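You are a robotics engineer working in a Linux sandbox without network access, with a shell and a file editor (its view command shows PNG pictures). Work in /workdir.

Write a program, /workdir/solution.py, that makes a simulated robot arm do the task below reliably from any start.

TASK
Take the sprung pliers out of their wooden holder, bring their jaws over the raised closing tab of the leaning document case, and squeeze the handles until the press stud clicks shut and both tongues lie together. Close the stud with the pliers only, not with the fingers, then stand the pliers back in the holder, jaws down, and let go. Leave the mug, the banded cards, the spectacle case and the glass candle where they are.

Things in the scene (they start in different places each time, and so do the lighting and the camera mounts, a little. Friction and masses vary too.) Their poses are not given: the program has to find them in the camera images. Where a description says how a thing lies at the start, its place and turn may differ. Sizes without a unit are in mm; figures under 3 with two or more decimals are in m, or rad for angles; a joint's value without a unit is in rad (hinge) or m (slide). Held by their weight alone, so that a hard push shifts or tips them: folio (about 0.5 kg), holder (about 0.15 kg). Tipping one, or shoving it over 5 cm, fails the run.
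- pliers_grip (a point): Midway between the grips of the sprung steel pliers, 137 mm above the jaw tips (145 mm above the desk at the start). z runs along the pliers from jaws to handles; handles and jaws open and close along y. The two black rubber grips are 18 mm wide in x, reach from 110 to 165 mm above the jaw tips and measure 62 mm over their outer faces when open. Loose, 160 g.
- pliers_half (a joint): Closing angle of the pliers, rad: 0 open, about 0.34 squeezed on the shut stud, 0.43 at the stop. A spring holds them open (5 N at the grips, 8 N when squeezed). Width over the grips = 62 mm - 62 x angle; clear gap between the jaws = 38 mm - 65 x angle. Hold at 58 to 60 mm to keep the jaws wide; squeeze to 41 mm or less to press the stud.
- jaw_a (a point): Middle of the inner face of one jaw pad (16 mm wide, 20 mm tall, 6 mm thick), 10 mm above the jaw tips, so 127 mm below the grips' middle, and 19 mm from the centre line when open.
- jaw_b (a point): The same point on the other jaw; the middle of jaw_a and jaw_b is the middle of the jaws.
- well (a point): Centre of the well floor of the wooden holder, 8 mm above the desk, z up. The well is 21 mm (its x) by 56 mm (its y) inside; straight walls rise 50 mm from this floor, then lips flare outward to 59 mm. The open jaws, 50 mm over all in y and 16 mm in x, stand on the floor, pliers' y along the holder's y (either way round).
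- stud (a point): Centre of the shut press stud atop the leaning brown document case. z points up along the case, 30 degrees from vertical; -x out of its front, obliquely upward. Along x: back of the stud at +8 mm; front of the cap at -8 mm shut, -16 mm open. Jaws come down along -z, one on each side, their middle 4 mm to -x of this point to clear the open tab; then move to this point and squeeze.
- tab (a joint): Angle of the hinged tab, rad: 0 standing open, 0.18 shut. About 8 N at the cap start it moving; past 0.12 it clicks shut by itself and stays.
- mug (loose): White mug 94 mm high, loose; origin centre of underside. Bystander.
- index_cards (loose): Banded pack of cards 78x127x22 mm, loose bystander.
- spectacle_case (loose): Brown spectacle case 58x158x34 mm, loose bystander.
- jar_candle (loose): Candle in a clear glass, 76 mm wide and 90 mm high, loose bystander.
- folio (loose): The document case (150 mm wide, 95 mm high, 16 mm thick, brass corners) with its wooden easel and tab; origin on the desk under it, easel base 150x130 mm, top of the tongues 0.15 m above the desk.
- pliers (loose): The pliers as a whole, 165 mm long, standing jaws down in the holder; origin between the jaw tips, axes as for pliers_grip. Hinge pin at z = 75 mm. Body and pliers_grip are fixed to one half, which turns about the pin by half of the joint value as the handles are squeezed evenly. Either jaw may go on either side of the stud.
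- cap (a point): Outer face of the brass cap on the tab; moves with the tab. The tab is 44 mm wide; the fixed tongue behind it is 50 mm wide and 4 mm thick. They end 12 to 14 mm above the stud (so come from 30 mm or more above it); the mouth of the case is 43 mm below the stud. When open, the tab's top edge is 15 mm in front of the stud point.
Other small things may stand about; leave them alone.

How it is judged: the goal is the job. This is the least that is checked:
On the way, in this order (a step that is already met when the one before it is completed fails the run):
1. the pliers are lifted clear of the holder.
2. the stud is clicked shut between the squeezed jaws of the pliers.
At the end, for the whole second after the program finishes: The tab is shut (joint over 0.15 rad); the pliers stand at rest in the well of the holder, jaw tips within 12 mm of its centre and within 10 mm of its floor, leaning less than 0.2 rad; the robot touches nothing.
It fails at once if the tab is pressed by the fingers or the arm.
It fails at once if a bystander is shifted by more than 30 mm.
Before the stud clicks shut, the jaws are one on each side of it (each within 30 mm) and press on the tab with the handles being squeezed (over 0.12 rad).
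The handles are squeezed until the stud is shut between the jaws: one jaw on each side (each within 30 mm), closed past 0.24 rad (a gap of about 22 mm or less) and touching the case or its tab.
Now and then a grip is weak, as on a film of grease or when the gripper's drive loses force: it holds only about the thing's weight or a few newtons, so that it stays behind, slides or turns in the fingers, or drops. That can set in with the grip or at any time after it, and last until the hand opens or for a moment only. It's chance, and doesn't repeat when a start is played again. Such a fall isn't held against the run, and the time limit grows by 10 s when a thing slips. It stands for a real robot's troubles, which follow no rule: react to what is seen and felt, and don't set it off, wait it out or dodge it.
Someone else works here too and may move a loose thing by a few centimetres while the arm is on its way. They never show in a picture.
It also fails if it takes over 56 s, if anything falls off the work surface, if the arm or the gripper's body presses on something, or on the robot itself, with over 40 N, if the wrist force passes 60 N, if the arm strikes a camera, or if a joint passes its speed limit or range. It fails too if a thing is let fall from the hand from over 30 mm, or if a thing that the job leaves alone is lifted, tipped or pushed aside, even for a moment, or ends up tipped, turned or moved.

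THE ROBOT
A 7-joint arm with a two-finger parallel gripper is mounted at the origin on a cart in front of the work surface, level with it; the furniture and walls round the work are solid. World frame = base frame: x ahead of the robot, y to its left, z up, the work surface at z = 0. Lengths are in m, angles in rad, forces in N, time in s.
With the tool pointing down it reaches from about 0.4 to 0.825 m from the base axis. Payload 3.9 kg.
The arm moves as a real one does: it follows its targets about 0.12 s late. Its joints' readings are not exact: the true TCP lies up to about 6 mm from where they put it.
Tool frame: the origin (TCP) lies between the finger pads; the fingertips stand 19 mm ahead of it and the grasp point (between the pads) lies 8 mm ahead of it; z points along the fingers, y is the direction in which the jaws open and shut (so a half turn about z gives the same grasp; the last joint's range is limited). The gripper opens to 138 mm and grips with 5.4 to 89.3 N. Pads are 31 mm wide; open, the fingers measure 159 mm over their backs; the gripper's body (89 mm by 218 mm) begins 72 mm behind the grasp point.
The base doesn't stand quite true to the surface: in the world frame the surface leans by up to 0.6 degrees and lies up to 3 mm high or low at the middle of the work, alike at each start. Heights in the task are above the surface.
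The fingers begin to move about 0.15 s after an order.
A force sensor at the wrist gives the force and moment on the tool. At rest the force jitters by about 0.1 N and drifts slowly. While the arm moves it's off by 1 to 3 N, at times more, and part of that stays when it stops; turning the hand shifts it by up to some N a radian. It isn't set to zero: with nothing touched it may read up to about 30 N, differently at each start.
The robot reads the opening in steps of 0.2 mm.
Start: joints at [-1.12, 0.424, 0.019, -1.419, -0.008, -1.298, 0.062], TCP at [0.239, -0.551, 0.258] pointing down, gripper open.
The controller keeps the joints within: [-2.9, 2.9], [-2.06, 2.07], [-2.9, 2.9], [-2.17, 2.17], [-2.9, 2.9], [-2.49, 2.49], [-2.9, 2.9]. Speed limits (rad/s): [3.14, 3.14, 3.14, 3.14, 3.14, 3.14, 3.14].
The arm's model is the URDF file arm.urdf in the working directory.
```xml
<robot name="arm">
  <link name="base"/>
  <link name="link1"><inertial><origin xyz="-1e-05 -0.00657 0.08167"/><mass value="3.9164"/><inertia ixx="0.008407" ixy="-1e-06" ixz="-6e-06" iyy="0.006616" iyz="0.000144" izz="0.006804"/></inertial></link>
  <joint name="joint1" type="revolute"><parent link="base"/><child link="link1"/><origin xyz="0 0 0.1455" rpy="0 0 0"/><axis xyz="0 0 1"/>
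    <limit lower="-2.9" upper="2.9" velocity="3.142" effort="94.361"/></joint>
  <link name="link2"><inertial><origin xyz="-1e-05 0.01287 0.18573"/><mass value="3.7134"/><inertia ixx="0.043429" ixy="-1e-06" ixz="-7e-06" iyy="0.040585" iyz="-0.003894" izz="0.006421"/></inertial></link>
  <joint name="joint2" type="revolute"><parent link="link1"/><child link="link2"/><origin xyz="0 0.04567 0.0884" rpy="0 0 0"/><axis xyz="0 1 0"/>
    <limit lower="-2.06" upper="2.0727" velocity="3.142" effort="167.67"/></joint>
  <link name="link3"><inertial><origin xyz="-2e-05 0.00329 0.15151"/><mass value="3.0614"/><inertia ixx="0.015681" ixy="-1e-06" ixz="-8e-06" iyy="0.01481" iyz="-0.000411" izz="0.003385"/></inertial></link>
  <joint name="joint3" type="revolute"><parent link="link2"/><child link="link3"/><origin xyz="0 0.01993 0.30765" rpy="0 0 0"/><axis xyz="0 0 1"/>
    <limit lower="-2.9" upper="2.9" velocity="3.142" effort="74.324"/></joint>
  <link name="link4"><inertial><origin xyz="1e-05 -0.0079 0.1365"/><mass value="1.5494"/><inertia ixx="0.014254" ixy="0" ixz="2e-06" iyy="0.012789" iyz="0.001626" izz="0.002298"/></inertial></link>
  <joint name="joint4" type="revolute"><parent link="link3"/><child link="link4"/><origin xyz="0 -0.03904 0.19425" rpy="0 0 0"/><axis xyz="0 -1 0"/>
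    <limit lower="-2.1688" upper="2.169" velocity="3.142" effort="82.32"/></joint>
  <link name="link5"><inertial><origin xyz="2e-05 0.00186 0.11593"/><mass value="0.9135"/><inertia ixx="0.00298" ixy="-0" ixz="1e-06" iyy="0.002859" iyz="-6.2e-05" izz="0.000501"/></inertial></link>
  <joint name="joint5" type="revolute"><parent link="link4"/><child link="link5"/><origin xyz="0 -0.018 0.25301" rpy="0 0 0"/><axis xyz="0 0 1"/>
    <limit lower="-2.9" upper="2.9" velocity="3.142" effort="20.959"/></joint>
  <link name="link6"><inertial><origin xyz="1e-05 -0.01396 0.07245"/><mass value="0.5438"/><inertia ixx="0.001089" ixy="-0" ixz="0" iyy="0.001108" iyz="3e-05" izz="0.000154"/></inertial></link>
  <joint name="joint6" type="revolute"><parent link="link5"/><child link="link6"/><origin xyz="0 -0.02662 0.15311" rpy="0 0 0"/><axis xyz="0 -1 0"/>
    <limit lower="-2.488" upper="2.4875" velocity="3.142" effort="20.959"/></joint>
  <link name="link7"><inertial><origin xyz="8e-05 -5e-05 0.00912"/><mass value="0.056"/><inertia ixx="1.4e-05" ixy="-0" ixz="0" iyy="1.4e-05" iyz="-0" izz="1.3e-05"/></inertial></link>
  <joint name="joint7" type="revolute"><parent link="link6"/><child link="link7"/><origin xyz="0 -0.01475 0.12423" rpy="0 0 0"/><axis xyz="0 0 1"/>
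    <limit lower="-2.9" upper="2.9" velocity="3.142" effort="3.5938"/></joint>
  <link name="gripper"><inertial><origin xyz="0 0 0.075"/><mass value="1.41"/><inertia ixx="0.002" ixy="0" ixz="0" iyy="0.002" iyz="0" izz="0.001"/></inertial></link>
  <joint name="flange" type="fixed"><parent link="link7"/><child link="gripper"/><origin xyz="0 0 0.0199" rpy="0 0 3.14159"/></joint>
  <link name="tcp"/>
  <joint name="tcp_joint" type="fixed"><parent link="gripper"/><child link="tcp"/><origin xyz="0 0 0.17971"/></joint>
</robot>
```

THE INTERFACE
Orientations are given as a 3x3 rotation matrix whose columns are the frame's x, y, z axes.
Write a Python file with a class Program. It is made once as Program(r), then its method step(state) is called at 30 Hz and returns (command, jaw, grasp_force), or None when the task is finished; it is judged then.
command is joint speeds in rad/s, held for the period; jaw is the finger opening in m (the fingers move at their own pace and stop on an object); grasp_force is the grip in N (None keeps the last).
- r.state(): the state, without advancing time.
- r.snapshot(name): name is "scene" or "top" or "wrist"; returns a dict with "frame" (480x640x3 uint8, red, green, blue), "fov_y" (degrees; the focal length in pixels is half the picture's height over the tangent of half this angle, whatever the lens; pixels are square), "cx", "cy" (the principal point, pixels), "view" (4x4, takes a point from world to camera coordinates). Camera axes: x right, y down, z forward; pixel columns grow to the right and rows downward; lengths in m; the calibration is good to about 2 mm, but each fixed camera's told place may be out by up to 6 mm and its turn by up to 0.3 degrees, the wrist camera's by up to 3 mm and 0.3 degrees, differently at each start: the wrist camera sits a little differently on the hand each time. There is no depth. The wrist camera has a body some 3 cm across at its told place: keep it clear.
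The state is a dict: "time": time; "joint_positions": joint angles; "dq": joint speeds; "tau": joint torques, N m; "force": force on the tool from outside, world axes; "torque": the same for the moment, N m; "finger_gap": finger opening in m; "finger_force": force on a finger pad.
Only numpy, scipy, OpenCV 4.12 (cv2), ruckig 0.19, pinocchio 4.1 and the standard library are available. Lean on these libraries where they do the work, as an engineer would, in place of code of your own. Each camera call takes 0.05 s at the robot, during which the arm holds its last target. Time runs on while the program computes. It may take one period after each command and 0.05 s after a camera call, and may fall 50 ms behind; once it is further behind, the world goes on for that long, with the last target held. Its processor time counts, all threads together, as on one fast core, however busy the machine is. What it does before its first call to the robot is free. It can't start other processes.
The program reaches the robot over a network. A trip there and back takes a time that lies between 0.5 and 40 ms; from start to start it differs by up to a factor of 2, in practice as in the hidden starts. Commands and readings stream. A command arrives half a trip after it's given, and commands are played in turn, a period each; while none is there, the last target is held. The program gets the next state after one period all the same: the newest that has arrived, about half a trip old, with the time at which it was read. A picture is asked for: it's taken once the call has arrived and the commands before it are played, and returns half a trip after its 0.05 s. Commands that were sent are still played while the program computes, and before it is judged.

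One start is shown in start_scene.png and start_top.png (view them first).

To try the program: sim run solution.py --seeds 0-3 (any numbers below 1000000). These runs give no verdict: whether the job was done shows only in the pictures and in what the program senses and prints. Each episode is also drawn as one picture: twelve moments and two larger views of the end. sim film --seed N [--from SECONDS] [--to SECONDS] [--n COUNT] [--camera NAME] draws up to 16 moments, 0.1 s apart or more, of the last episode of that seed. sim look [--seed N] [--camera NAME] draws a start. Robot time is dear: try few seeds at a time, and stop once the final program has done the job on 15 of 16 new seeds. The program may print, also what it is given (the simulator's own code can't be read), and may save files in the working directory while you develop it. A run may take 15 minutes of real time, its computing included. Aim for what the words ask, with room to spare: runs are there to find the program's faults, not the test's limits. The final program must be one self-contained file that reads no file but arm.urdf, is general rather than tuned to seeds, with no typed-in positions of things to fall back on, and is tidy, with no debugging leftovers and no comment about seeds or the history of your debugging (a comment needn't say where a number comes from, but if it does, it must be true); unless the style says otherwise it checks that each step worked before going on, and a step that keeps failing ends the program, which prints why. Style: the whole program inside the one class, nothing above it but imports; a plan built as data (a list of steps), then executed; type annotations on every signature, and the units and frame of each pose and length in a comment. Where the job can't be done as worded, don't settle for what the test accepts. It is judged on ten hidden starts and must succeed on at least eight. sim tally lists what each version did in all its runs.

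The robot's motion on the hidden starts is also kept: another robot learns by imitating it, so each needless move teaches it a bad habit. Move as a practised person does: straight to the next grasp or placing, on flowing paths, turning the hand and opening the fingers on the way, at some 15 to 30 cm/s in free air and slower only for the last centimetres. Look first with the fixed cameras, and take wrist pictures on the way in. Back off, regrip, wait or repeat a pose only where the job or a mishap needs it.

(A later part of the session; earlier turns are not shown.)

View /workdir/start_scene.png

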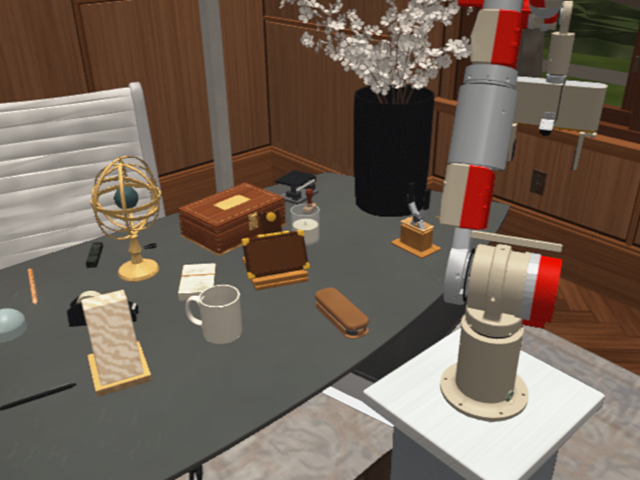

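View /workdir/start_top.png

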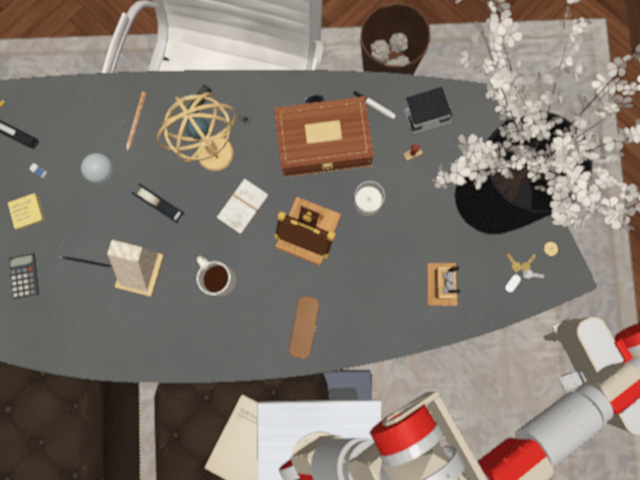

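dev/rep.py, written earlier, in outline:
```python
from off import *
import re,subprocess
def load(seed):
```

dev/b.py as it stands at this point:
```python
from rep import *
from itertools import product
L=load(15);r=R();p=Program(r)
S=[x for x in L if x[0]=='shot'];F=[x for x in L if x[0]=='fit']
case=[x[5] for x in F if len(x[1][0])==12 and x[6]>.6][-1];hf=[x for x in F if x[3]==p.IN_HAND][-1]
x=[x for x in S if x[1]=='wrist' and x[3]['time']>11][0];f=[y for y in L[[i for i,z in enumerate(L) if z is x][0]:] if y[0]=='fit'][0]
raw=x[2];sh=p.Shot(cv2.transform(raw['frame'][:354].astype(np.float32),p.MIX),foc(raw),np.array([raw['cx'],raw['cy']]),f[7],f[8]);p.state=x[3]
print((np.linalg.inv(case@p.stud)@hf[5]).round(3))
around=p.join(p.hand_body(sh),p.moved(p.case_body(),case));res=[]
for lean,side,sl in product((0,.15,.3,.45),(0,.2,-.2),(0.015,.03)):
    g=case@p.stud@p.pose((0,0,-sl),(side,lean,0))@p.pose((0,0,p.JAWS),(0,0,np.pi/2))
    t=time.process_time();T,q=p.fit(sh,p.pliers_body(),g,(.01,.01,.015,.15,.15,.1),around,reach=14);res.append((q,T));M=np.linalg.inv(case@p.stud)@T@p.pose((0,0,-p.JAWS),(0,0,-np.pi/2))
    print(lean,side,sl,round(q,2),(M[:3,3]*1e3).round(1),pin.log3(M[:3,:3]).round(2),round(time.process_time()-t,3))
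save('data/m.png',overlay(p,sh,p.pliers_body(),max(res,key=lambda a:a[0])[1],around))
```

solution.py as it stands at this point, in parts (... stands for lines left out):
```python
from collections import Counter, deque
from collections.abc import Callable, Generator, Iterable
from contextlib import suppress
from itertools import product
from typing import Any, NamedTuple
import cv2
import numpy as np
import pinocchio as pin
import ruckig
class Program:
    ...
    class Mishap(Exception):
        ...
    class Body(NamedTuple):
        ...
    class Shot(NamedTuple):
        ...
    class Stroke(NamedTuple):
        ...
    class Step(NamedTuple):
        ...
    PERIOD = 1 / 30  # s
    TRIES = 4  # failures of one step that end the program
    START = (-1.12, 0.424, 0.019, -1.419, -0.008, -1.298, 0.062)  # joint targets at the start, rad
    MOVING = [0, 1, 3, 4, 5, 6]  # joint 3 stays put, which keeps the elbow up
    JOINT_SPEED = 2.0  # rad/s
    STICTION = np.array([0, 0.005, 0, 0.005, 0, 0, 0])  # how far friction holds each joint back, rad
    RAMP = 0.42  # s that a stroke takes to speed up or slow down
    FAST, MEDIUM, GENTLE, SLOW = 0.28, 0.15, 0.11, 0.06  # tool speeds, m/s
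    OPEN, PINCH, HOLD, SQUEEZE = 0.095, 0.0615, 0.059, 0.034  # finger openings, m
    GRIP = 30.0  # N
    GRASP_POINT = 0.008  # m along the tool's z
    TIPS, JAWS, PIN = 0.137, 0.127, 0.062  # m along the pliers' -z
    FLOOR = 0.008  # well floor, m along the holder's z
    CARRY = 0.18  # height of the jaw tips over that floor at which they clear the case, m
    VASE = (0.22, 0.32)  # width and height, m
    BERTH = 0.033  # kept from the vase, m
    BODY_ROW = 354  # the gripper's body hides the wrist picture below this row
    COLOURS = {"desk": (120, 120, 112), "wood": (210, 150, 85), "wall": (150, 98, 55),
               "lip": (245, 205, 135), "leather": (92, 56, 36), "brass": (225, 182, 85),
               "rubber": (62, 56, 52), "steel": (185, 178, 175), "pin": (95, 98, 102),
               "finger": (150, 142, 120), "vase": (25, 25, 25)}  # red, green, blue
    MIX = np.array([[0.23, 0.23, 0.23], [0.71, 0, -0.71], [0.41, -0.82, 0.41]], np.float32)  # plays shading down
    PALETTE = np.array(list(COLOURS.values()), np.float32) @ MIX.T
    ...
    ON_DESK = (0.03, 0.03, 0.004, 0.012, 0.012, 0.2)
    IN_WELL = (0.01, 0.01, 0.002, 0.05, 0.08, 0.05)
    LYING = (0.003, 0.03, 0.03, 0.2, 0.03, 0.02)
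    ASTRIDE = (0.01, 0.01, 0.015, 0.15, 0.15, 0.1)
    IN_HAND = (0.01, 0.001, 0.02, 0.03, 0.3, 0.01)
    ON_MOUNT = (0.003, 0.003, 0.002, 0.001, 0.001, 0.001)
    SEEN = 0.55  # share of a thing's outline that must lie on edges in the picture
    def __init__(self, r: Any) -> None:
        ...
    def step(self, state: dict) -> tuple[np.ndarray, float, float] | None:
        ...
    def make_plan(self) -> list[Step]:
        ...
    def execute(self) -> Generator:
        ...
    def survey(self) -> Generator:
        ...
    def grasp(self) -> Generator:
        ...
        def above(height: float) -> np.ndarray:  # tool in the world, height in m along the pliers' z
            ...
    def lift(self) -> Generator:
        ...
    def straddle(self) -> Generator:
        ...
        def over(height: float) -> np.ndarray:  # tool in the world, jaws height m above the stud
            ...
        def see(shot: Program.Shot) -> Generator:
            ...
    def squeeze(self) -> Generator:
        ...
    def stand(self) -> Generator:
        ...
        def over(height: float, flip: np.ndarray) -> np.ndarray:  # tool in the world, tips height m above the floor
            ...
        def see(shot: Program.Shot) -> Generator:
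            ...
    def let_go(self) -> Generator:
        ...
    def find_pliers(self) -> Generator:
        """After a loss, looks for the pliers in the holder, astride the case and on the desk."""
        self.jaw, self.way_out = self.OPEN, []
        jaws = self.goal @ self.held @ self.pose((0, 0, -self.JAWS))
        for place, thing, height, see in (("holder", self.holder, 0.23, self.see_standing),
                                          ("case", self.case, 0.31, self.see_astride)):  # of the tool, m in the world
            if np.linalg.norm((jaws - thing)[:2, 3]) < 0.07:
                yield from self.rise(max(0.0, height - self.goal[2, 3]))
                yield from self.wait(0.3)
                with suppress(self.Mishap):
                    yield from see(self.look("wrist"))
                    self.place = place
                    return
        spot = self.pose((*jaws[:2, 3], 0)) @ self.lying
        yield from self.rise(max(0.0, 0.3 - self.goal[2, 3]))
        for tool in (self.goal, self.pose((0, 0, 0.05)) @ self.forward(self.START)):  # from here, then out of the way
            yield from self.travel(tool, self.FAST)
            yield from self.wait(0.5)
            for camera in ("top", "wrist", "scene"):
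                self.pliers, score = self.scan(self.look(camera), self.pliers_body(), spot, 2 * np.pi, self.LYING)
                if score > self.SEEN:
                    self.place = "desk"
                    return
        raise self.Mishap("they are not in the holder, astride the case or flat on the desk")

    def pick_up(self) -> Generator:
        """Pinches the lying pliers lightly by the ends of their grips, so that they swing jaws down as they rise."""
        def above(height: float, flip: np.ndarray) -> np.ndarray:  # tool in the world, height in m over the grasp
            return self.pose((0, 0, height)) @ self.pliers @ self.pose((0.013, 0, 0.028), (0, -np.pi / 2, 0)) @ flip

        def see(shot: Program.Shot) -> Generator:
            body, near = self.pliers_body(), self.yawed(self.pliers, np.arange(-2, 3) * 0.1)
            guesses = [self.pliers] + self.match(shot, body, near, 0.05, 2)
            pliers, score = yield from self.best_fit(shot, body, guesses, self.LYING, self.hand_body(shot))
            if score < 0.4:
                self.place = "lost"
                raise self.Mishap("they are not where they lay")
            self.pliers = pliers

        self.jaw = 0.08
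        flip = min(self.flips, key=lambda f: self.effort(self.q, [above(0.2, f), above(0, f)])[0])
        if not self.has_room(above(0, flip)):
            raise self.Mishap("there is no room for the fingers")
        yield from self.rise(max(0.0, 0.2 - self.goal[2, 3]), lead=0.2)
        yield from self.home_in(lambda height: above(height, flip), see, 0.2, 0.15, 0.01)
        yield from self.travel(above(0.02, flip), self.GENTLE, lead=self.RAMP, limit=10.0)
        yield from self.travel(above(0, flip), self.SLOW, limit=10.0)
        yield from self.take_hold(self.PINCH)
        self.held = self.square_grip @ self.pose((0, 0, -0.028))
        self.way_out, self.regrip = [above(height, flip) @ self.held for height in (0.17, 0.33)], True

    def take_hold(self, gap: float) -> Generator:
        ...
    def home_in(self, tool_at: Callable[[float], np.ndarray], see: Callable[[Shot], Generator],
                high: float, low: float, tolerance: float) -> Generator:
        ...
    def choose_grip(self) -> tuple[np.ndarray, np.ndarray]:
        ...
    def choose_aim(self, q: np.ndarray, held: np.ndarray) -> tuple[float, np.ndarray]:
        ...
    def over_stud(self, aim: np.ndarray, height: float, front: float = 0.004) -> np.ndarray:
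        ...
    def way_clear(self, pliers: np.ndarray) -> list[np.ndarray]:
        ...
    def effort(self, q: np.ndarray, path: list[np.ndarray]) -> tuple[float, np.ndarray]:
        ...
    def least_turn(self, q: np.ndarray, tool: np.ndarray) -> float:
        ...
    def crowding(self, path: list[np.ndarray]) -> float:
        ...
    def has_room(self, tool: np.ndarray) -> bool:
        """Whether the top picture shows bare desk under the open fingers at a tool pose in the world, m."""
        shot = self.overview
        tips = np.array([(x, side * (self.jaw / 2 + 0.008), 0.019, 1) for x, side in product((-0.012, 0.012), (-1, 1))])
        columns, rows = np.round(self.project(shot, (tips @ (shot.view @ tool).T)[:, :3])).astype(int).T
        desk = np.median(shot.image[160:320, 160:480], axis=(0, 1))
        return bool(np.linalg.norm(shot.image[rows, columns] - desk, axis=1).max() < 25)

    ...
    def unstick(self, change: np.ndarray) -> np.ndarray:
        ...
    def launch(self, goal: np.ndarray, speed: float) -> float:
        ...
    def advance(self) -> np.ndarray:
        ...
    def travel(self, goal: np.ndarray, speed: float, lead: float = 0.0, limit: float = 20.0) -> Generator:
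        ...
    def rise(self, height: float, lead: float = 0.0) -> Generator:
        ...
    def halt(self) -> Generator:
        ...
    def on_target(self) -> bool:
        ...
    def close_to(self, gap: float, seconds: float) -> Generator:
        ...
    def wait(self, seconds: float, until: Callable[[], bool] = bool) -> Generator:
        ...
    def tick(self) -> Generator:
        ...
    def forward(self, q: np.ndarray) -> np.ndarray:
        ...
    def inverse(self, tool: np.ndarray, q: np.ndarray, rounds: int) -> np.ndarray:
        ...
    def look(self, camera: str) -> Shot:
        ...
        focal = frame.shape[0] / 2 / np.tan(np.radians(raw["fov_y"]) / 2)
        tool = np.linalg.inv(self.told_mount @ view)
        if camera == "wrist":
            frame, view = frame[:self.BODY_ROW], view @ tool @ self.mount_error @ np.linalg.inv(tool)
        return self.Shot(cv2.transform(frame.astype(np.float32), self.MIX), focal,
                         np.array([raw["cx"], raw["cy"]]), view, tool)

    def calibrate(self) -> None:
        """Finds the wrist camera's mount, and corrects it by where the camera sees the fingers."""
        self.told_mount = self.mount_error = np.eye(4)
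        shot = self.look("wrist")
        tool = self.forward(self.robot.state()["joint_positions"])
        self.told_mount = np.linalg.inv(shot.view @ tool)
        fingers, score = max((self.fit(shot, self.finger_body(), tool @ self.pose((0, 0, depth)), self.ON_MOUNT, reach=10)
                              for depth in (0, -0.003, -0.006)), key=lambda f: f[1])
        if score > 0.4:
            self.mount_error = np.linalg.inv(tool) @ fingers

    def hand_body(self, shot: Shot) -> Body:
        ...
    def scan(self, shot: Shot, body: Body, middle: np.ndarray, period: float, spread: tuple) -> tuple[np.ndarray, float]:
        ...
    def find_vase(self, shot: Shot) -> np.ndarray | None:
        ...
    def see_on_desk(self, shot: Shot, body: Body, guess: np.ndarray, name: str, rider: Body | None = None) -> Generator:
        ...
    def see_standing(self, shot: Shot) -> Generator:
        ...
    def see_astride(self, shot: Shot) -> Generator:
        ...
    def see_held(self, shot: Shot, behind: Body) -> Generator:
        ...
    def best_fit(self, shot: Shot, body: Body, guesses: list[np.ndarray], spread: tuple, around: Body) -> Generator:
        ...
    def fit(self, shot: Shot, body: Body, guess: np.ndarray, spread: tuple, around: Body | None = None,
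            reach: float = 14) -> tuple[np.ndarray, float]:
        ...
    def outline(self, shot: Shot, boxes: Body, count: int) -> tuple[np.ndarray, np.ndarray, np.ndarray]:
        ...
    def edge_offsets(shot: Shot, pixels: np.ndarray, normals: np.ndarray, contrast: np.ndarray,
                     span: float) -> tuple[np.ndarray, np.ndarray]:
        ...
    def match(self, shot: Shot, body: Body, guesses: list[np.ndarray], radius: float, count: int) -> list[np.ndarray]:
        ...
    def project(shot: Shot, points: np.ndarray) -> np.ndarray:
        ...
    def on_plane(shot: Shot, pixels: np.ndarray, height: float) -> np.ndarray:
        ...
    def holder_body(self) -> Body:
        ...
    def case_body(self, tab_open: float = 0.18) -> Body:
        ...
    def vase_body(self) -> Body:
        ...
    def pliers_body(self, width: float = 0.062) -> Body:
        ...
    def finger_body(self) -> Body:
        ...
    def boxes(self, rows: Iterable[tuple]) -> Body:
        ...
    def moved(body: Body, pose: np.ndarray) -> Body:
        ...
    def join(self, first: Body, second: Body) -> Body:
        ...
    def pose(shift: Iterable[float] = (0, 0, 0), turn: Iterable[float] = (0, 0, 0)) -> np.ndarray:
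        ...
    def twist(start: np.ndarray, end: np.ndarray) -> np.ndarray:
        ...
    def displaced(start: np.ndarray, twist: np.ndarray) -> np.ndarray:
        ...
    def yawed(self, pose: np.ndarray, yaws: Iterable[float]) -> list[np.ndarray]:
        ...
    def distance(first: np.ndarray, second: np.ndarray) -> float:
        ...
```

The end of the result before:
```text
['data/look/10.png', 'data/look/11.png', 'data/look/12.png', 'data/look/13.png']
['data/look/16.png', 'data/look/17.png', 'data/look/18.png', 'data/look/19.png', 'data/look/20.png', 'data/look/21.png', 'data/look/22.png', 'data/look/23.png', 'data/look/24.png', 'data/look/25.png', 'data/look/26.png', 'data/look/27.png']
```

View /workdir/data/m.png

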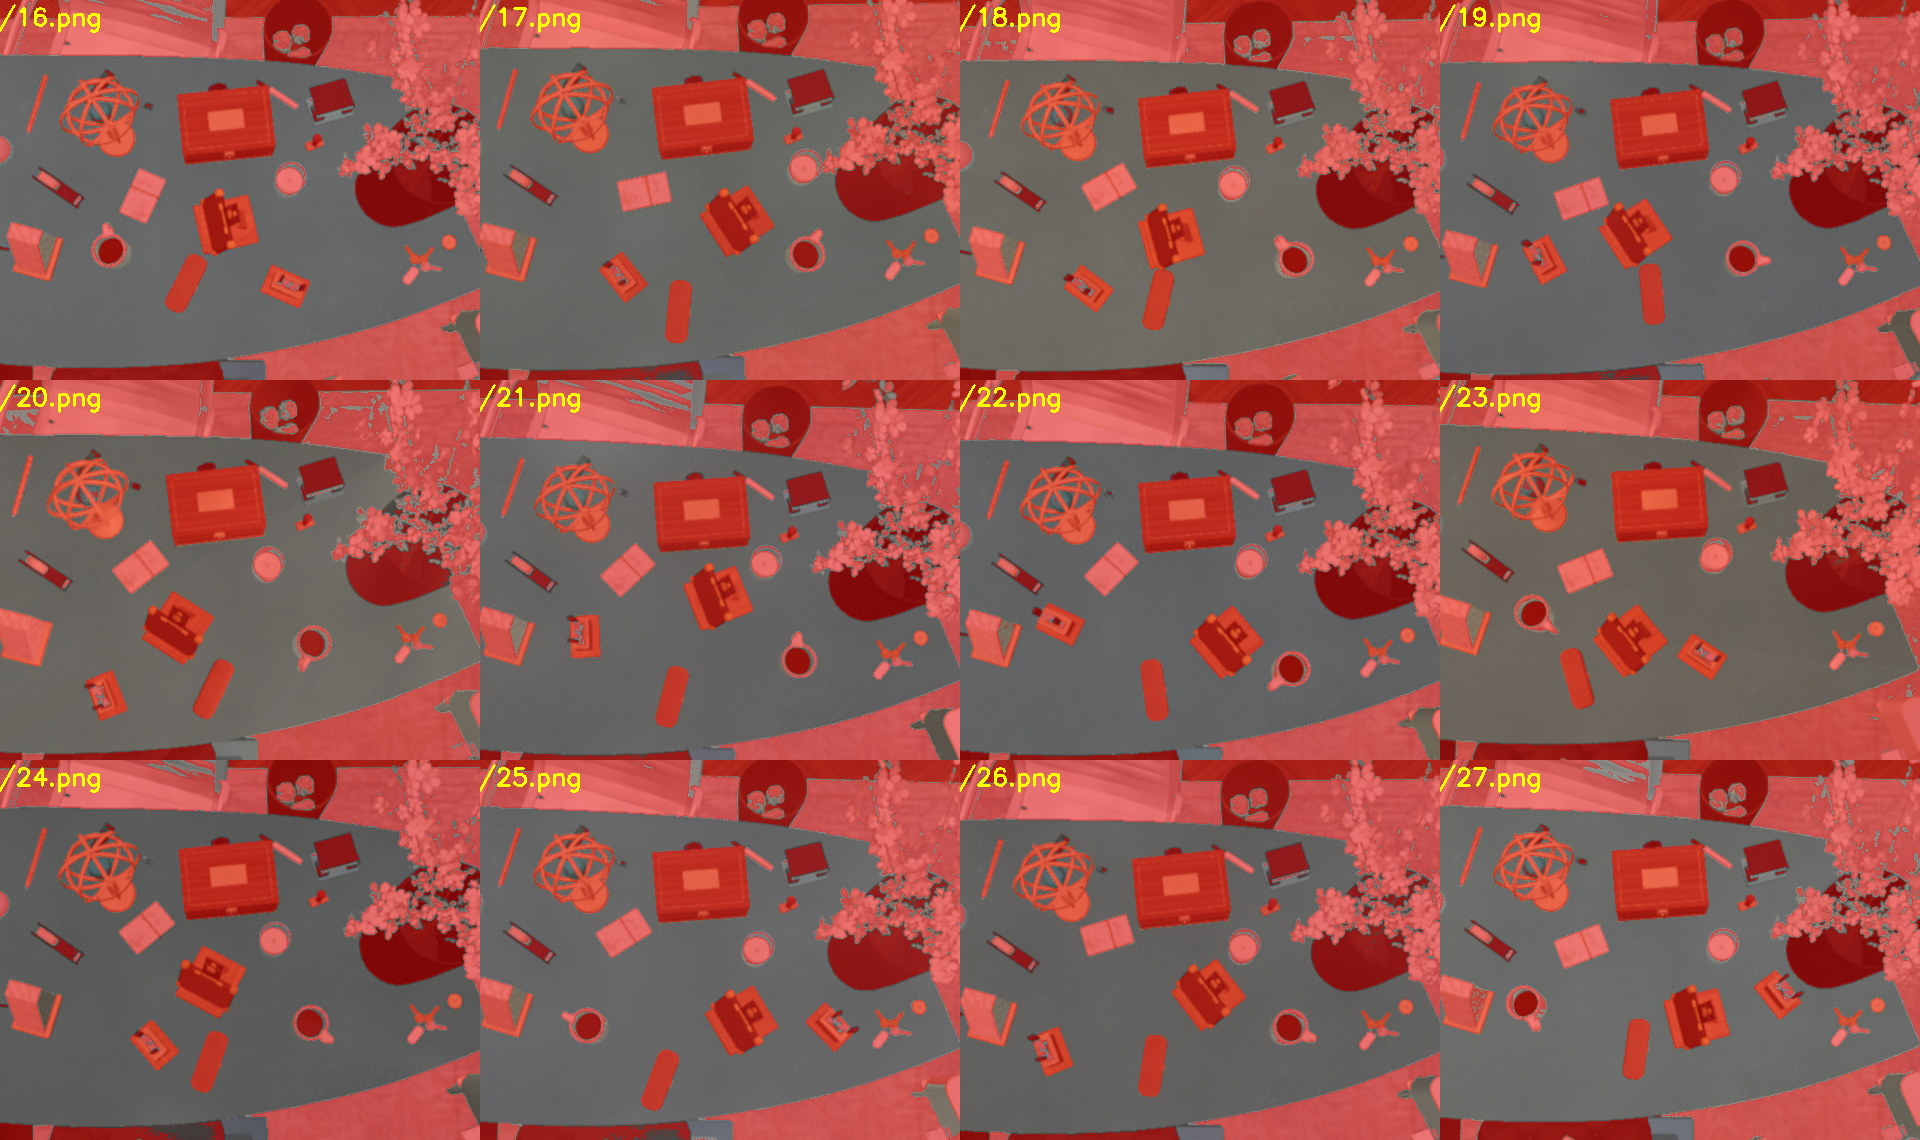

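```bash
cd /workdir && echo '[["drop","straddle",0.6,3,0.066]]' > data/faults.json
python3 dev/rep.py run 26 dev/fault.py; python3 dev/rep.py 26 2 >/dev/null
```

```text

seed 26: ran (23.36 s, 5.38 s of it while the program computed)
  peaks (forces smoothed over 0.04 s; joint_speed as a share of its limit): {'wrist_N': 8.14, 'joint_speed': 0.26}
  printed:
    FAULT ['drop', 'straddle', 0.6, 3, 0.066]
    ID 3426_23381031
    7.4 s: could not bring the jaws over the tab: the pliers have left the hand
    12.7 s: could not find the pliers: they are not in the holder, astride the case or flat on the desk
    15.4 s: could not find the pliers: they are not in the holder, astride the case or flat on the desk
    18.3 s: could not find the pliers: they are not in the holder, astride the case or flat on the desk
    21.3 s: could not find the pliers: they are not in the holder, astride the case or flat on the desk
    Giving up: 'find the pliers' failed 4 times.
seed 26 drawn, picture: /workdir/pics/film_25_26.png
1 run
 0.0 t | desk17x3 0.94 [0.7 2.8 1.4] [-0.1 -0.3 -0.3] | desk12x3 0.93 [-0.6 -0.1 1.1] [ 0.2 -0. -1.2] | desk8x1 0.60 [3.1 1.1 0.4] [-0.3 -1.2 -0.3]
 3.6 w | desk17x3 0.66 [-0.6 -6.8 -0.9] [-0.1 -0.1 1.6] | well14x1 0.82 [ 0. 0.1 -0.3] [ 0. 0. -0.]
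 4.3 w | desk17x1 0.90 [-7.1 1.4 -3.7] [-0.5 -0.2 -1.4] | well14x1 0.90 [-0.2 0. -0.7] [-0. 0.1 -0.1]
 8.3 t | other14x3 0.11 [ 0.1 -7.9 -2.4] [ 9. 0. -0.]
 8.3 w | other14x3 0.12 [ -0.2 -12.3 10.4] [ 2.6 0. -0. ]
 8.3 s | other14x3 0.31 [-0.1 2.9 2.2] [-0.5 -0. -0.5]
 12.7 t | other14x3 0.15 [ -0.1 -10.1 -0.4] [ 3.3 0.1 -0. ]
 12.7 w | other14x3 0.05 [ 0. -3.4 2.5] [-1.5 0. 0. ]
 12.7 s | other14x3 0.32 [-0.1 1.9 3.2] [-0.1 0.1 -0.4]
 14.0 t | other14x3 0.28 [ 0. 10.8 0.4] [-5.9 -0.3 -0. ]
 14.0 w | other14x3 0.03 [ 0. -1. 8.5] [1.8 0. 0. ]
 14.0 s | other14x3 0.41 [ 0.5 -5.4 17. ] [-2.5 -0.3 0. ]
 15.4 t | other14x3 0.28 [ 0. 6.6 -2.1] [-4.1 -0.1 -0.1]
 15.4 w | other14x3 0.03 [-0. -0.8 1.6] [3.9 0. 0. ]
 15.4 s | other14x3 0.41 [ 0.4 -4.5 16.5] [-2.9 -0.4 0. ]
 16.9 t | other14x3 0.27 [ 0. 4.7 -2.5] [-3.2 -0.1 -0.1]
 16.9 w | other14x3 0.03 [ 0.1 3.4 -2.8] [-0.1 -0.1 -0. ]
 16.9 s | other14x3 0.40 [ 0.8 -13.7 9.7] [-2.6 -0.4 0. ]
 18.3 t | other14x3 0.28 [-0. 11.2 0.7] [-6. -0.3 -0. ]
 18.3 w | other14x3 0.03 [-0. -0.9 1.6] [3.9 0. 0. ]
 18.3 s | other14x3 0.41 [ 0.5 -5.5 17.2] [-2.5 -0.3 0. ]
 19.8 t | other14x3 0.31 [ 0. 6.1 -2.1] [-3.7 -0.1 -0.1]
 19.8 w | other14x3 0.03 [-0.1 -2.3 1.1] [4.6 0.1 0. ]
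 19.8 s | other14x3 0.44 [ 0.5 -4.6 17. ] [-2.7 -0.4 0. ]
 21.3 t | other14x3 0.27 [ 0. 5.1 -2.5] [-3.4 -0.1 -0. ]
 21.3 w | other14x3 0.03 [ 0. 0.7 -2.9] [-0.7 -0. 0. ]
 21.3 s | other14x3 0.44 [ 0.4 -2.9 16.4] [-3.2 -0.4 0. ]
   survey@0.0 grasp@0.4 lift@5.5 straddle@6.6 halt@7.4 find_pliers@7.6 @21.3 cpu [0.856 0.865 0.885] squeeze gap 0.059032
   no squeeze 'squeeze' is not in list
```

View /workdir/pics/film_25_26.png

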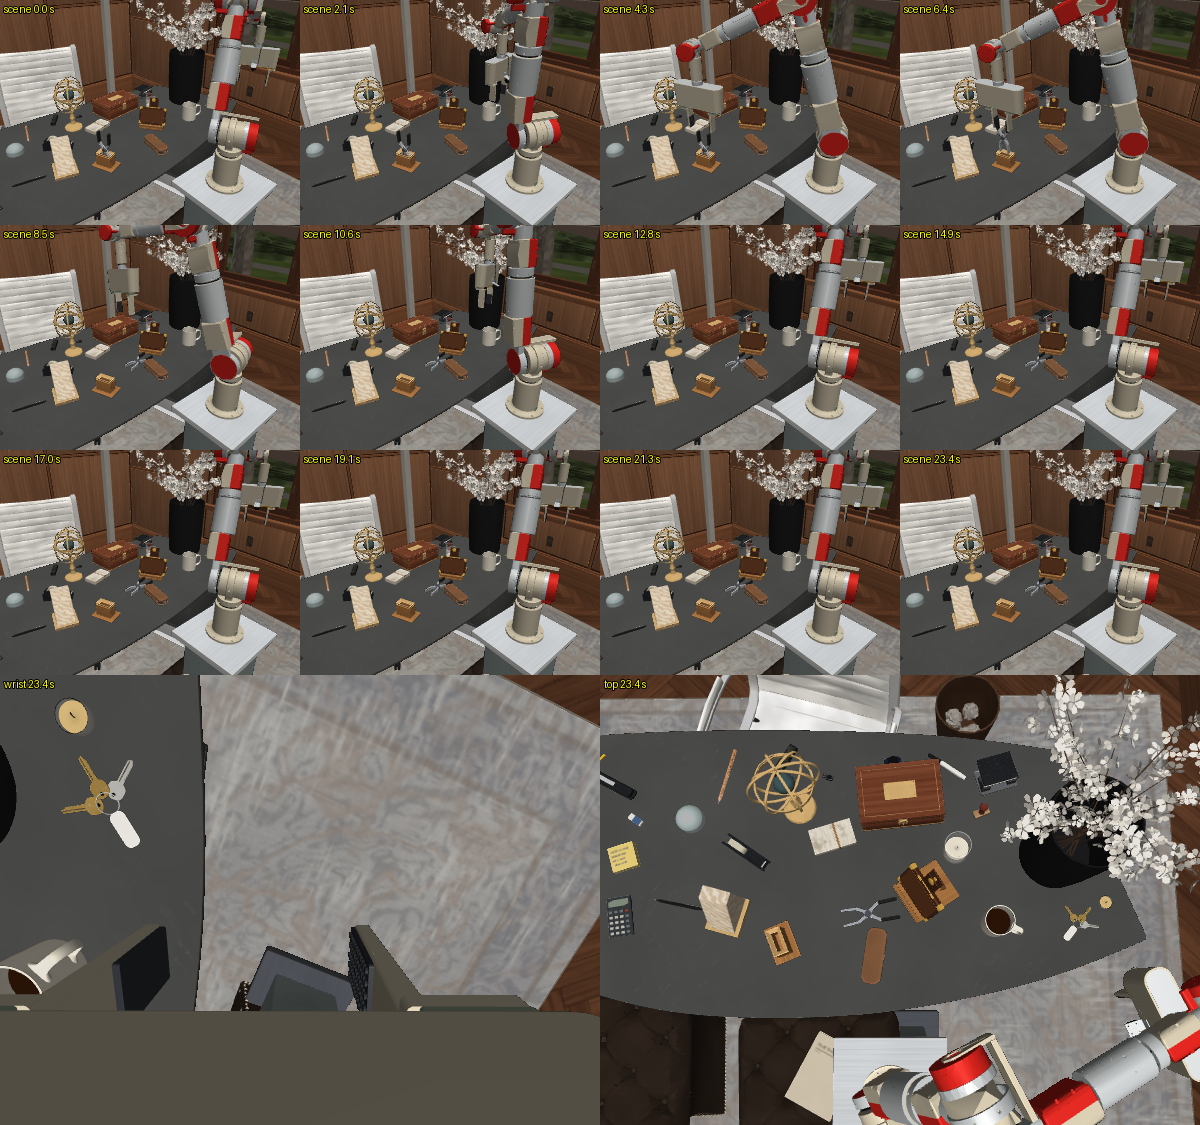

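```bash
cd /workdir && cat > dev/b.py <<'E'
from rep import *
def ld(i):
    f=open(f'data/runs/{i}.pkl','rb');L=[]
    while 1:
        try:L.append(pickle.load(f))
        except Exception:return L
ims=[]
for i in ('3426_23381031','3133_23037693','3304_23302950','3259_23253022'):
    S=[x for x in ld(i) if x[0]=='shot' and x[1]=='top'];r=R();p=Program(r);r.raw={'top':S[0][2]};o=p.look('top')
    for x in S[1:3]:
        r.raw={'top':x[2]};sh=p.look('top');d=np.linalg.norm(cv2.GaussianBlur(sh.image-o.image,(5,5),0),axis=2)
        ch=cv2.dilate((d>8).astype(np.uint8),np.ones((5,5),np.uint8));desk=np.median(o.image[160:320,160:480],axis=(0,1))
        s2=sh._replace(image=np.where(ch[...,None],sh.image,desk).astype(np.float32));t=time.process_time()
        T,q=p.scan(s2,p.pliers_body(),p.pose((.6,0,0))@p.lying,2*np.pi,p.LYING);print(i,round(q,2),T[:3,3].round(3),T[:3,2].round(2),round(time.process_time()-t,2),np.percentile(d,50))
        ims.append(overlay(p,s2,p.pliers_body(),T)[200:700,300:940])
save('data/m.png',grid(ims,3))
E
python3 dev/b.py
```

View /workdir/data/m.png

```text
3426_23381031 0.14 [0.792 0.191 0.009] [ 1.   -0.04 -0.  ] 0.16 0.5806617
3426_23381031 0.94 [0.505 0.01  0.009] [ 0.18 -0.98 -0.  ] 0.16 0.4674225
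3133_23037693 0.16 [ 0.933 -0.306  0.009] [ 0.22 -0.97  0.  ] 0.16 1.2007928
3133_23037693 0.95 [ 0.729 -0.076  0.009] [ 0.97 -0.24 -0.  ] 0.16 0.40035588
3304_23302950 0.09 [0.446 0.116 0.009] [0.05 1.   0.  ] 0.16 2.6520398
3259_23253022 0.17 [ 0.932 -0.309  0.009] [ 0.17 -0.99  0.  ] 0.16 1.1961105
3259_23253022 0.21 [ 0.166 -0.356  0.009] [ 0.23 -0.97 -0.  ] 0.16 0.39604002
```

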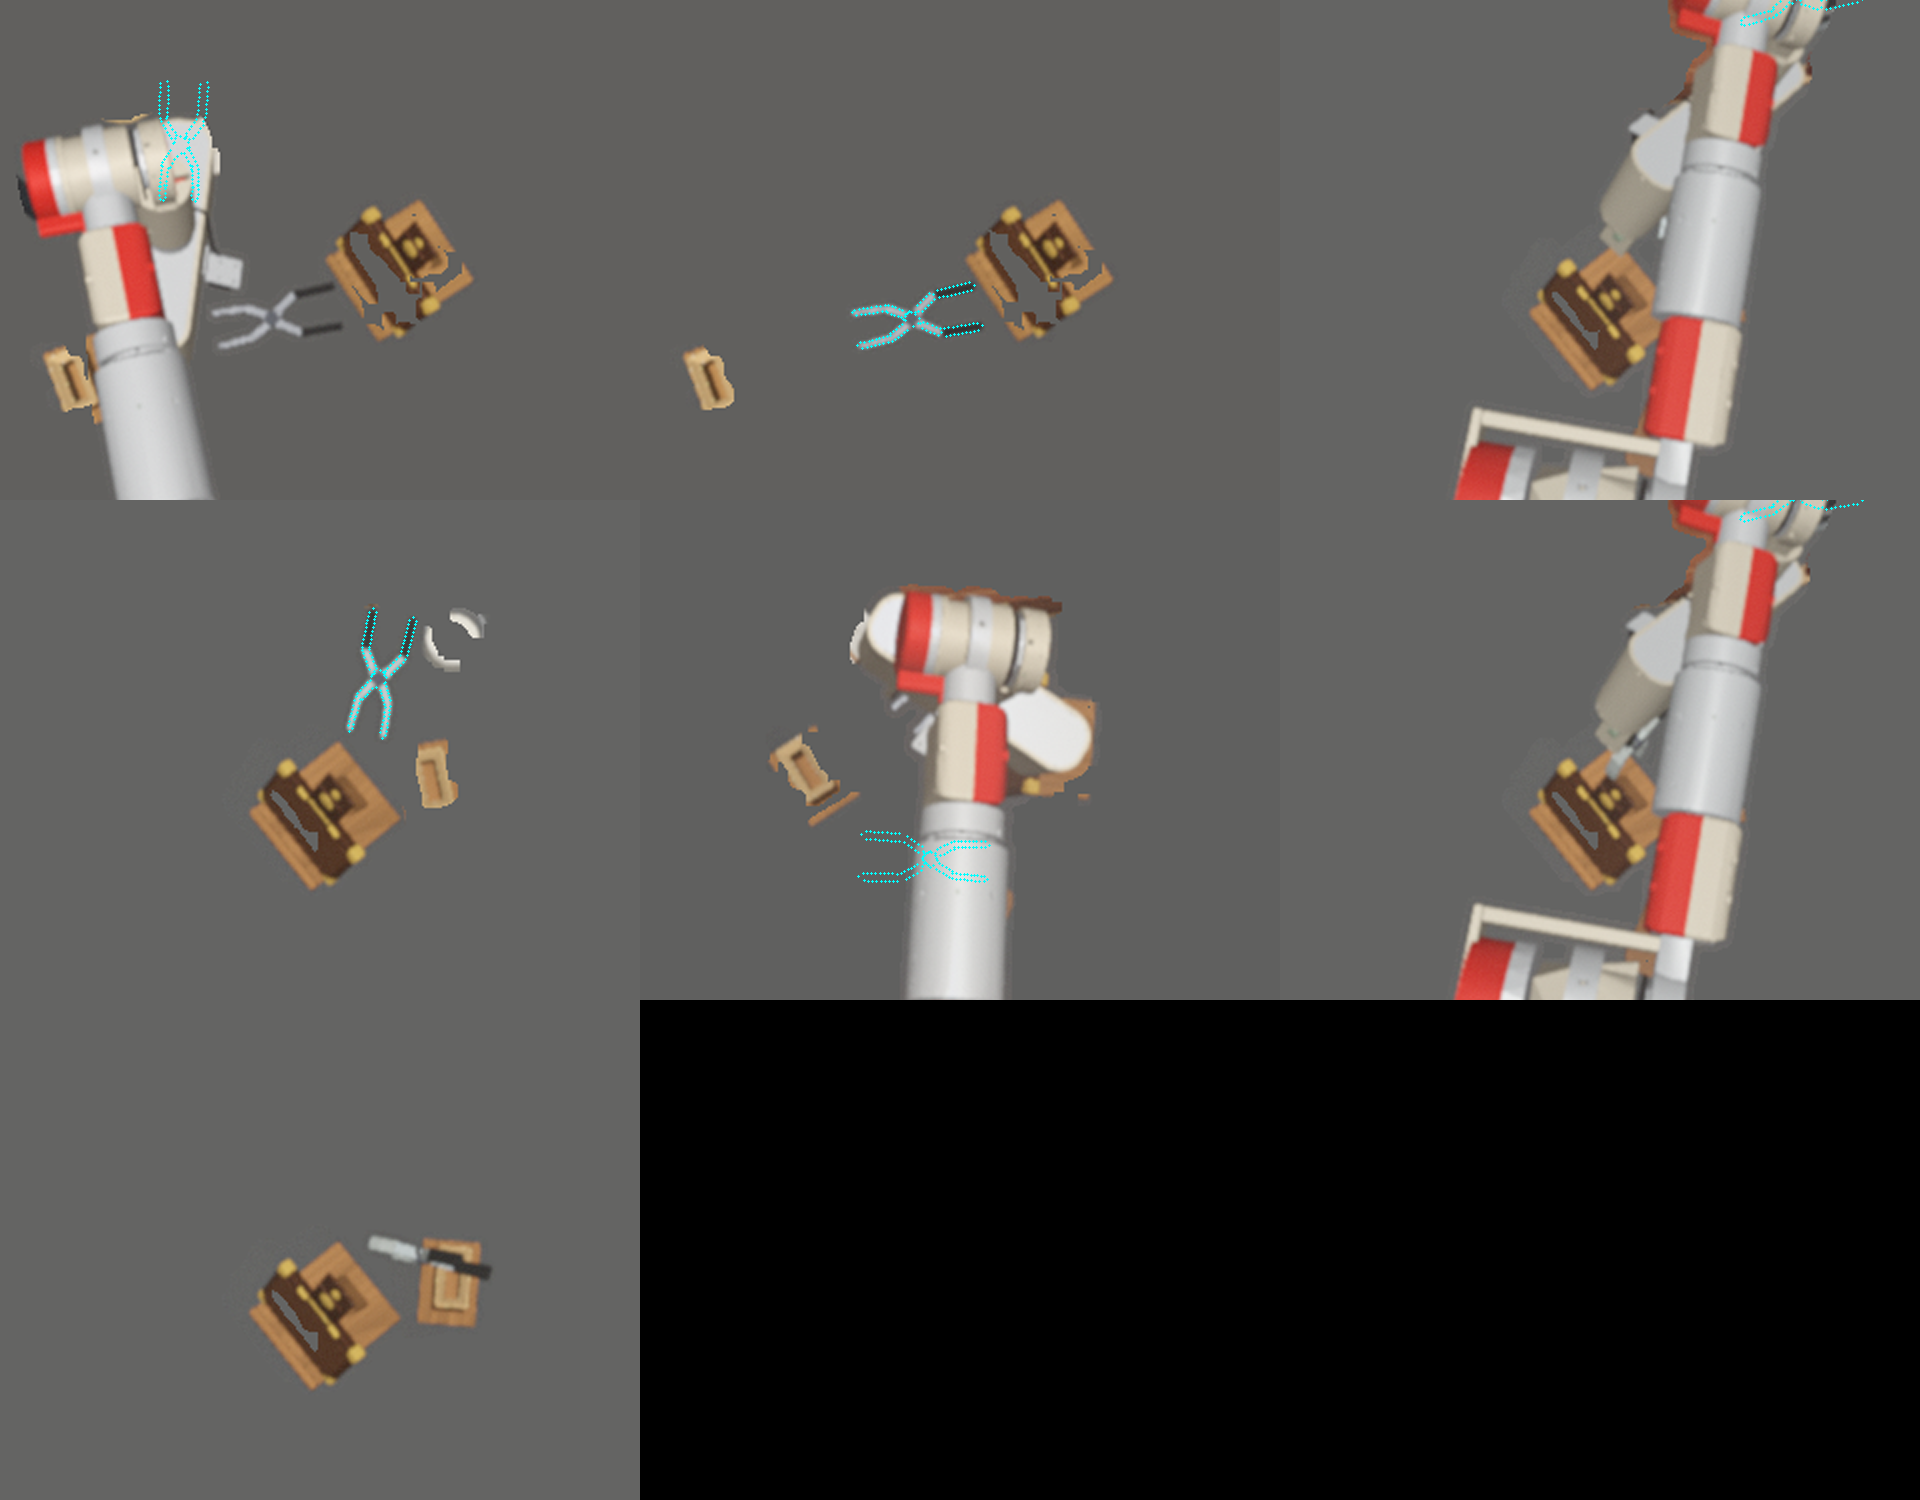

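```bash
cd /workdir && python3 - <<'E'
s=open('solution.py').read()
def rep(a,b):
    global s
    assert s.count(a)==1,a
    s=s.replace(a,b)
def cut(a,b,new):
    global s
    i=s.index(a);j=s.index(b,i);s=s[:i]+new+s[j:]
cut("        for tool in (self.goal, self.pose((0, 0, 0.05))","    def pick_up",'''        yield from self.wait(0.5)
        self.pliers, score = self.scan(self.look("wrist"), self.pliers_body(), spot, 2 * np.pi, self.LYING)
        if score < self.SEEN:
            aside = self.pose((0, 0, 0.05)) @ self.forward(self.START)  # out of the top camera's way
            yield from self.travel(aside, self.FAST)
            self.pliers, score = self.scan(self.what_changed(), self.pliers_body(), spot, 2 * np.pi, self.LYING)
        if score < self.SEEN:
            raise self.Mishap("they are not in the holder, astride the case or flat on the desk")
        self.place = "desk"

''')
rep("""        desk = np.median(shot.image[160:320, 160:480], axis=(0, 1))
        return bool(np.linalg.norm(shot.image[rows, columns] - desk, axis=1).max() < 25)
""","""        return bool(np.linalg.norm(shot.image[rows, columns] - self.desk_colour(), axis=1).max() < 25)
""")
rep("    def calibrate",'''    def what_changed(self) -> Shot:
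        """A new top picture in which all that looks as it did at the start is painted over with bare desk."""
        shot = self.look("top")
        change = np.linalg.norm(cv2.blur(shot.image - self.overview.image, (3, 3)), axis=2)
        changed = cv2.dilate(change, np.ones((5, 5), np.uint8)) > 8
        return shot._replace(image=np.where(changed[..., None], shot.image, self.desk_colour()))

    def desk_colour(self) -> np.ndarray:
        """The desk fills most of the middle of the top picture."""
        return np.median(self.overview.image[160:320, 160:480], axis=(0, 1))

    def calibrate''')
open('solution.py','w').write(s)
E
echo '[["drop","straddle",0.5,3,0.066]]' > data/faults.json
python3 dev/rep.py run 26 dev/fault.py; python3 dev/rep.py 26 2 >/dev/null
```

```text

seed 26: ran (18.37 s, 0.83 s of it while the program computed)
  peaks (forces smoothed over 0.04 s; joint_speed as a share of its limit): {'wrist_N': 18.99, 'joint_speed': 0.26}
  printed:
    FAULT ['drop', 'straddle', 0.5, 3, 0.066]
    ID 3495_23460118
    7.3 s: could not bring the jaws over the tab: the pliers have left the hand
    17.1 s: could not pick the pliers off the desk: something is in the way
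    17.1 s: could not pick the pliers off the desk: there is no room for the fingers
    17.1 s: could not pick the pliers off the desk: there is no room for the fingers
    17.1 s: could not pick the pliers off the desk: there is no room for the fingers
    Giving up: 'pick the pliers off the desk' failed 4 times.
seed 26 drawn, picture: /workdir/pics/film_26_26.png
1 run
 0.0 t | desk17x3 0.94 [0.7 2.8 1.4] [-0.1 -0.3 -0.3] | desk12x3 0.93 [-0.6 -0.1 1.1] [ 0.2 -0. -1.2] | desk8x1 0.60 [3.1 1.1 0.4] [-0.3 -1.2 -0.3]
 3.6 w | desk17x3 0.65 [ 1.3 1. -0.8] [-0.1 -0.1 1.6] | well14x1 0.79 [ 0. 0.1 -0.2] [ 0.1 0. -0.1]
 4.3 w | desk17x1 0.91 [-7.1 1.3 -3.7] [-0.5 -0.2 -1.4] | well14x1 0.90 [-0.2 0. -0.8] [-0. 0.1 -0.2]
 8.1 w | other14x3 0.00 [ 0. -0. 0.] [-0. -0. -0.]
 11.7 t | other14x3 0.95 [-0.1 0.8 -1.1] [-0.4 -0.1 -0.2]
 14.2 w | other14x2 0.77 [-0.6 0.4 -1.6] [ 0.4 -0.4 0.3]
 14.9 w | other14x1 0.78 [-2.8 1.9 4.6] [0.6 0.1 0.1]
   survey@0.0 grasp@0.4 lift@5.5 straddle@6.6 halt@7.3 find_pliers@7.5 pick_up@11.7 @17.1 cpu [0.198 0.312 0.478] squeeze gap 0.059032
   no squeeze 'squeeze' is not in list
```

```bash
cd /workdir && python3 - <<'E'
import sys; sys.path.insert(0,'dev')
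from rep import *
L=load(26)
print([x[5][:3,3] for x in L if x[0]=='fit'][-3:])
for x in L:
    if x[0]=='st' and 16.0<x[1]['time']<17.2: print(round(x[1]['time'],2),fk(x[1]['joint_positions'])[:3,3].round(4),fk(x[2])[2,3].round(4),x[1]['force'].round(1),x[1]['torque'].round(2),x[4])
E
```

View /workdir/pics/film_26_26.png

```text
[array([0.5169, 0.0348, 0.008 ]), array([0.5179, 0.0319, 0.0083]), array([0.5166, 0.0271, 0.0054])]
16.01 [ 0.5199 -0.0008  0.0891] 0.0743 [ 4.4 -1.4 -4.2] [-0.12 -0.14 -0.07] pick_up
16.04 [ 0.5199 -0.0008  0.0855] 0.0707 [ 3.8 -1.5 -3.6] [-0.12 -0.13 -0.06] pick_up
16.07 [ 0.5199 -0.0008  0.0818] 0.067 [ 2.6 -1.8 -3.5] [-0.12 -0.13 -0.06] pick_up
16.11 [ 0.5199 -0.0008  0.0782] 0.0633 [ 2.8 -2.6 -3.7] [-0.13 -0.13 -0.05] pick_up
16.14 [ 0.52   -0.0009  0.0745] 0.0597 [ 3.2 -1.8 -4.1] [-0.12 -0.13 -0.06] pick_up
16.18 [ 0.52   -0.0009  0.0709] 0.0561 [ 2.9 -2.4 -4.3] [-0.13 -0.14 -0.05] pick_up
16.21 [ 0.52   -0.0009  0.0672] 0.0526 [ 3.3 -2.1 -4.1] [-0.12 -0.13 -0.06] pick_up
16.24 [ 0.52   -0.0009  0.0636] 0.0492 [ 3.4 -2.6 -3.5] [-0.12 -0.12 -0.05] pick_up
16.27 [ 0.52   -0.0009  0.06  ] 0.0461 [ 3.6 -2.7 -3.2] [-0.12 -0.14 -0.05] pick_up
16.31 [ 0.52   -0.0009  0.0564] 0.0431 [ 4.  -1.9 -3.1] [-0.11 -0.14 -0.06] pick_up
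16.34 [ 0.52   -0.0009  0.0529] 0.0404 [ 3.8 -1.8 -3.5] [-0.12 -0.13 -0.06] pick_up
16.38 [ 0.52   -0.0009  0.0496] 0.0377 [ 3.5 -2.  -4. ] [-0.13 -0.14 -0.06] pick_up
16.41 [ 0.52   -0.0009  0.0465] 0.0353 [ 3.5 -2.3 -3.8] [-0.12 -0.12 -0.06] pick_up
16.44 [ 0.52   -0.0009  0.0435] 0.0331 [ 3.4 -1.4 -3.5] [-0.12 -0.12 -0.06] pick_up
16.48 [ 0.52   -0.0009  0.0407] 0.031 [ 3.2 -1.9 -3.8] [-0.1  -0.12 -0.05] pick_up
16.51 [ 0.52   -0.0009  0.0381] 0.0292 [ 2.6 -1.9 -4. ] [-0.08 -0.11 -0.03] pick_up
16.54 [ 0.52   -0.0008  0.0357] 0.0274 [ 2.4 -2.2 -3.7] [-0.08 -0.1  -0.04] pick_up
16.57 [ 0.52   -0.0008  0.0334] 0.0257 [ 2.4 -1.3 -3.6] [-0.08 -0.1  -0.03] pick_up
16.61 [ 0.52   -0.0008  0.0314] 0.0241 [ 0.9 -0.7  3.1] [-0.08 -0.32 -0.05] pick_up
16.64 [ 0.5201 -0.0009  0.0308] 0.0226 [ 1.  -0.8 10.2] [ 0.05 -0.29  0.01] pick_up
16.68 [ 0.5202 -0.0009  0.0303] 0.0303 [-2.2 -1.5 20.2] [-0.15 -0.16 -0.04] pick_up
16.71 [ 0.5206 -0.0004  0.0292] 0.0303 [ 2.6 -2.9 -2.9] [-0.1  -0.05 -0.04] pick_up
16.74 [0.5212 0.0007 0.0264] 0.0303 [  4.1  -1.  -11.3] [ 0.02 -0.28 -0.06] pick_up
16.77 [0.5207 0.001  0.0269] 0.0303 [ 2.3 -0.6 -8.5] [ 0.09 -0.05 -0.  ] pick_up
16.81 [0.5198 0.001  0.0296] 0.0303 [ 1.1 -3.4 -0.3] [-0.24 -0.05 -0.04] pick_up
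16.84 [0.52   0.0016 0.0301] 0.0303 [ 2.8 -1.  -3.4] [-0.02 -0.14 -0.06] pick_up
16.88 [0.5202 0.0016 0.0298] 0.0303 [ 2.9 -1.2 -4.6] [-0.05 -0.13 -0.05] pick_up
16.91 [0.5206 0.0011 0.0299] 0.0303 [ 3.  -2.2 -4.9] [-0.1  -0.12 -0.03] pick_up
16.94 [0.5206 0.0009 0.0303] 0.0303 [ 2.7 -1.3 -4. ] [ 0.09 -0.04 -0.01] pick_up
16.98 [0.5206 0.0008 0.0304] 0.0303 [ 2.8 -1.5 -4.8] [ 0.02 -0.06 -0.02] pick_up
17.01 [0.5206 0.0009 0.0306] 0.0303 [ 2.9 -0.9 -4.5] [ 0.03 -0.05 -0.03] pick_up
17.04 [0.5206 0.0007 0.0308] 0.0303 [ 2.9 -1.2 -4.3] [ 0.12 -0.04  0.01] pick_up
17.07 [0.5206 0.0005 0.0311] 0.0303 [ 3.5 -0.9 -4.5] [ 0.12 -0.05 -0.  ]
```

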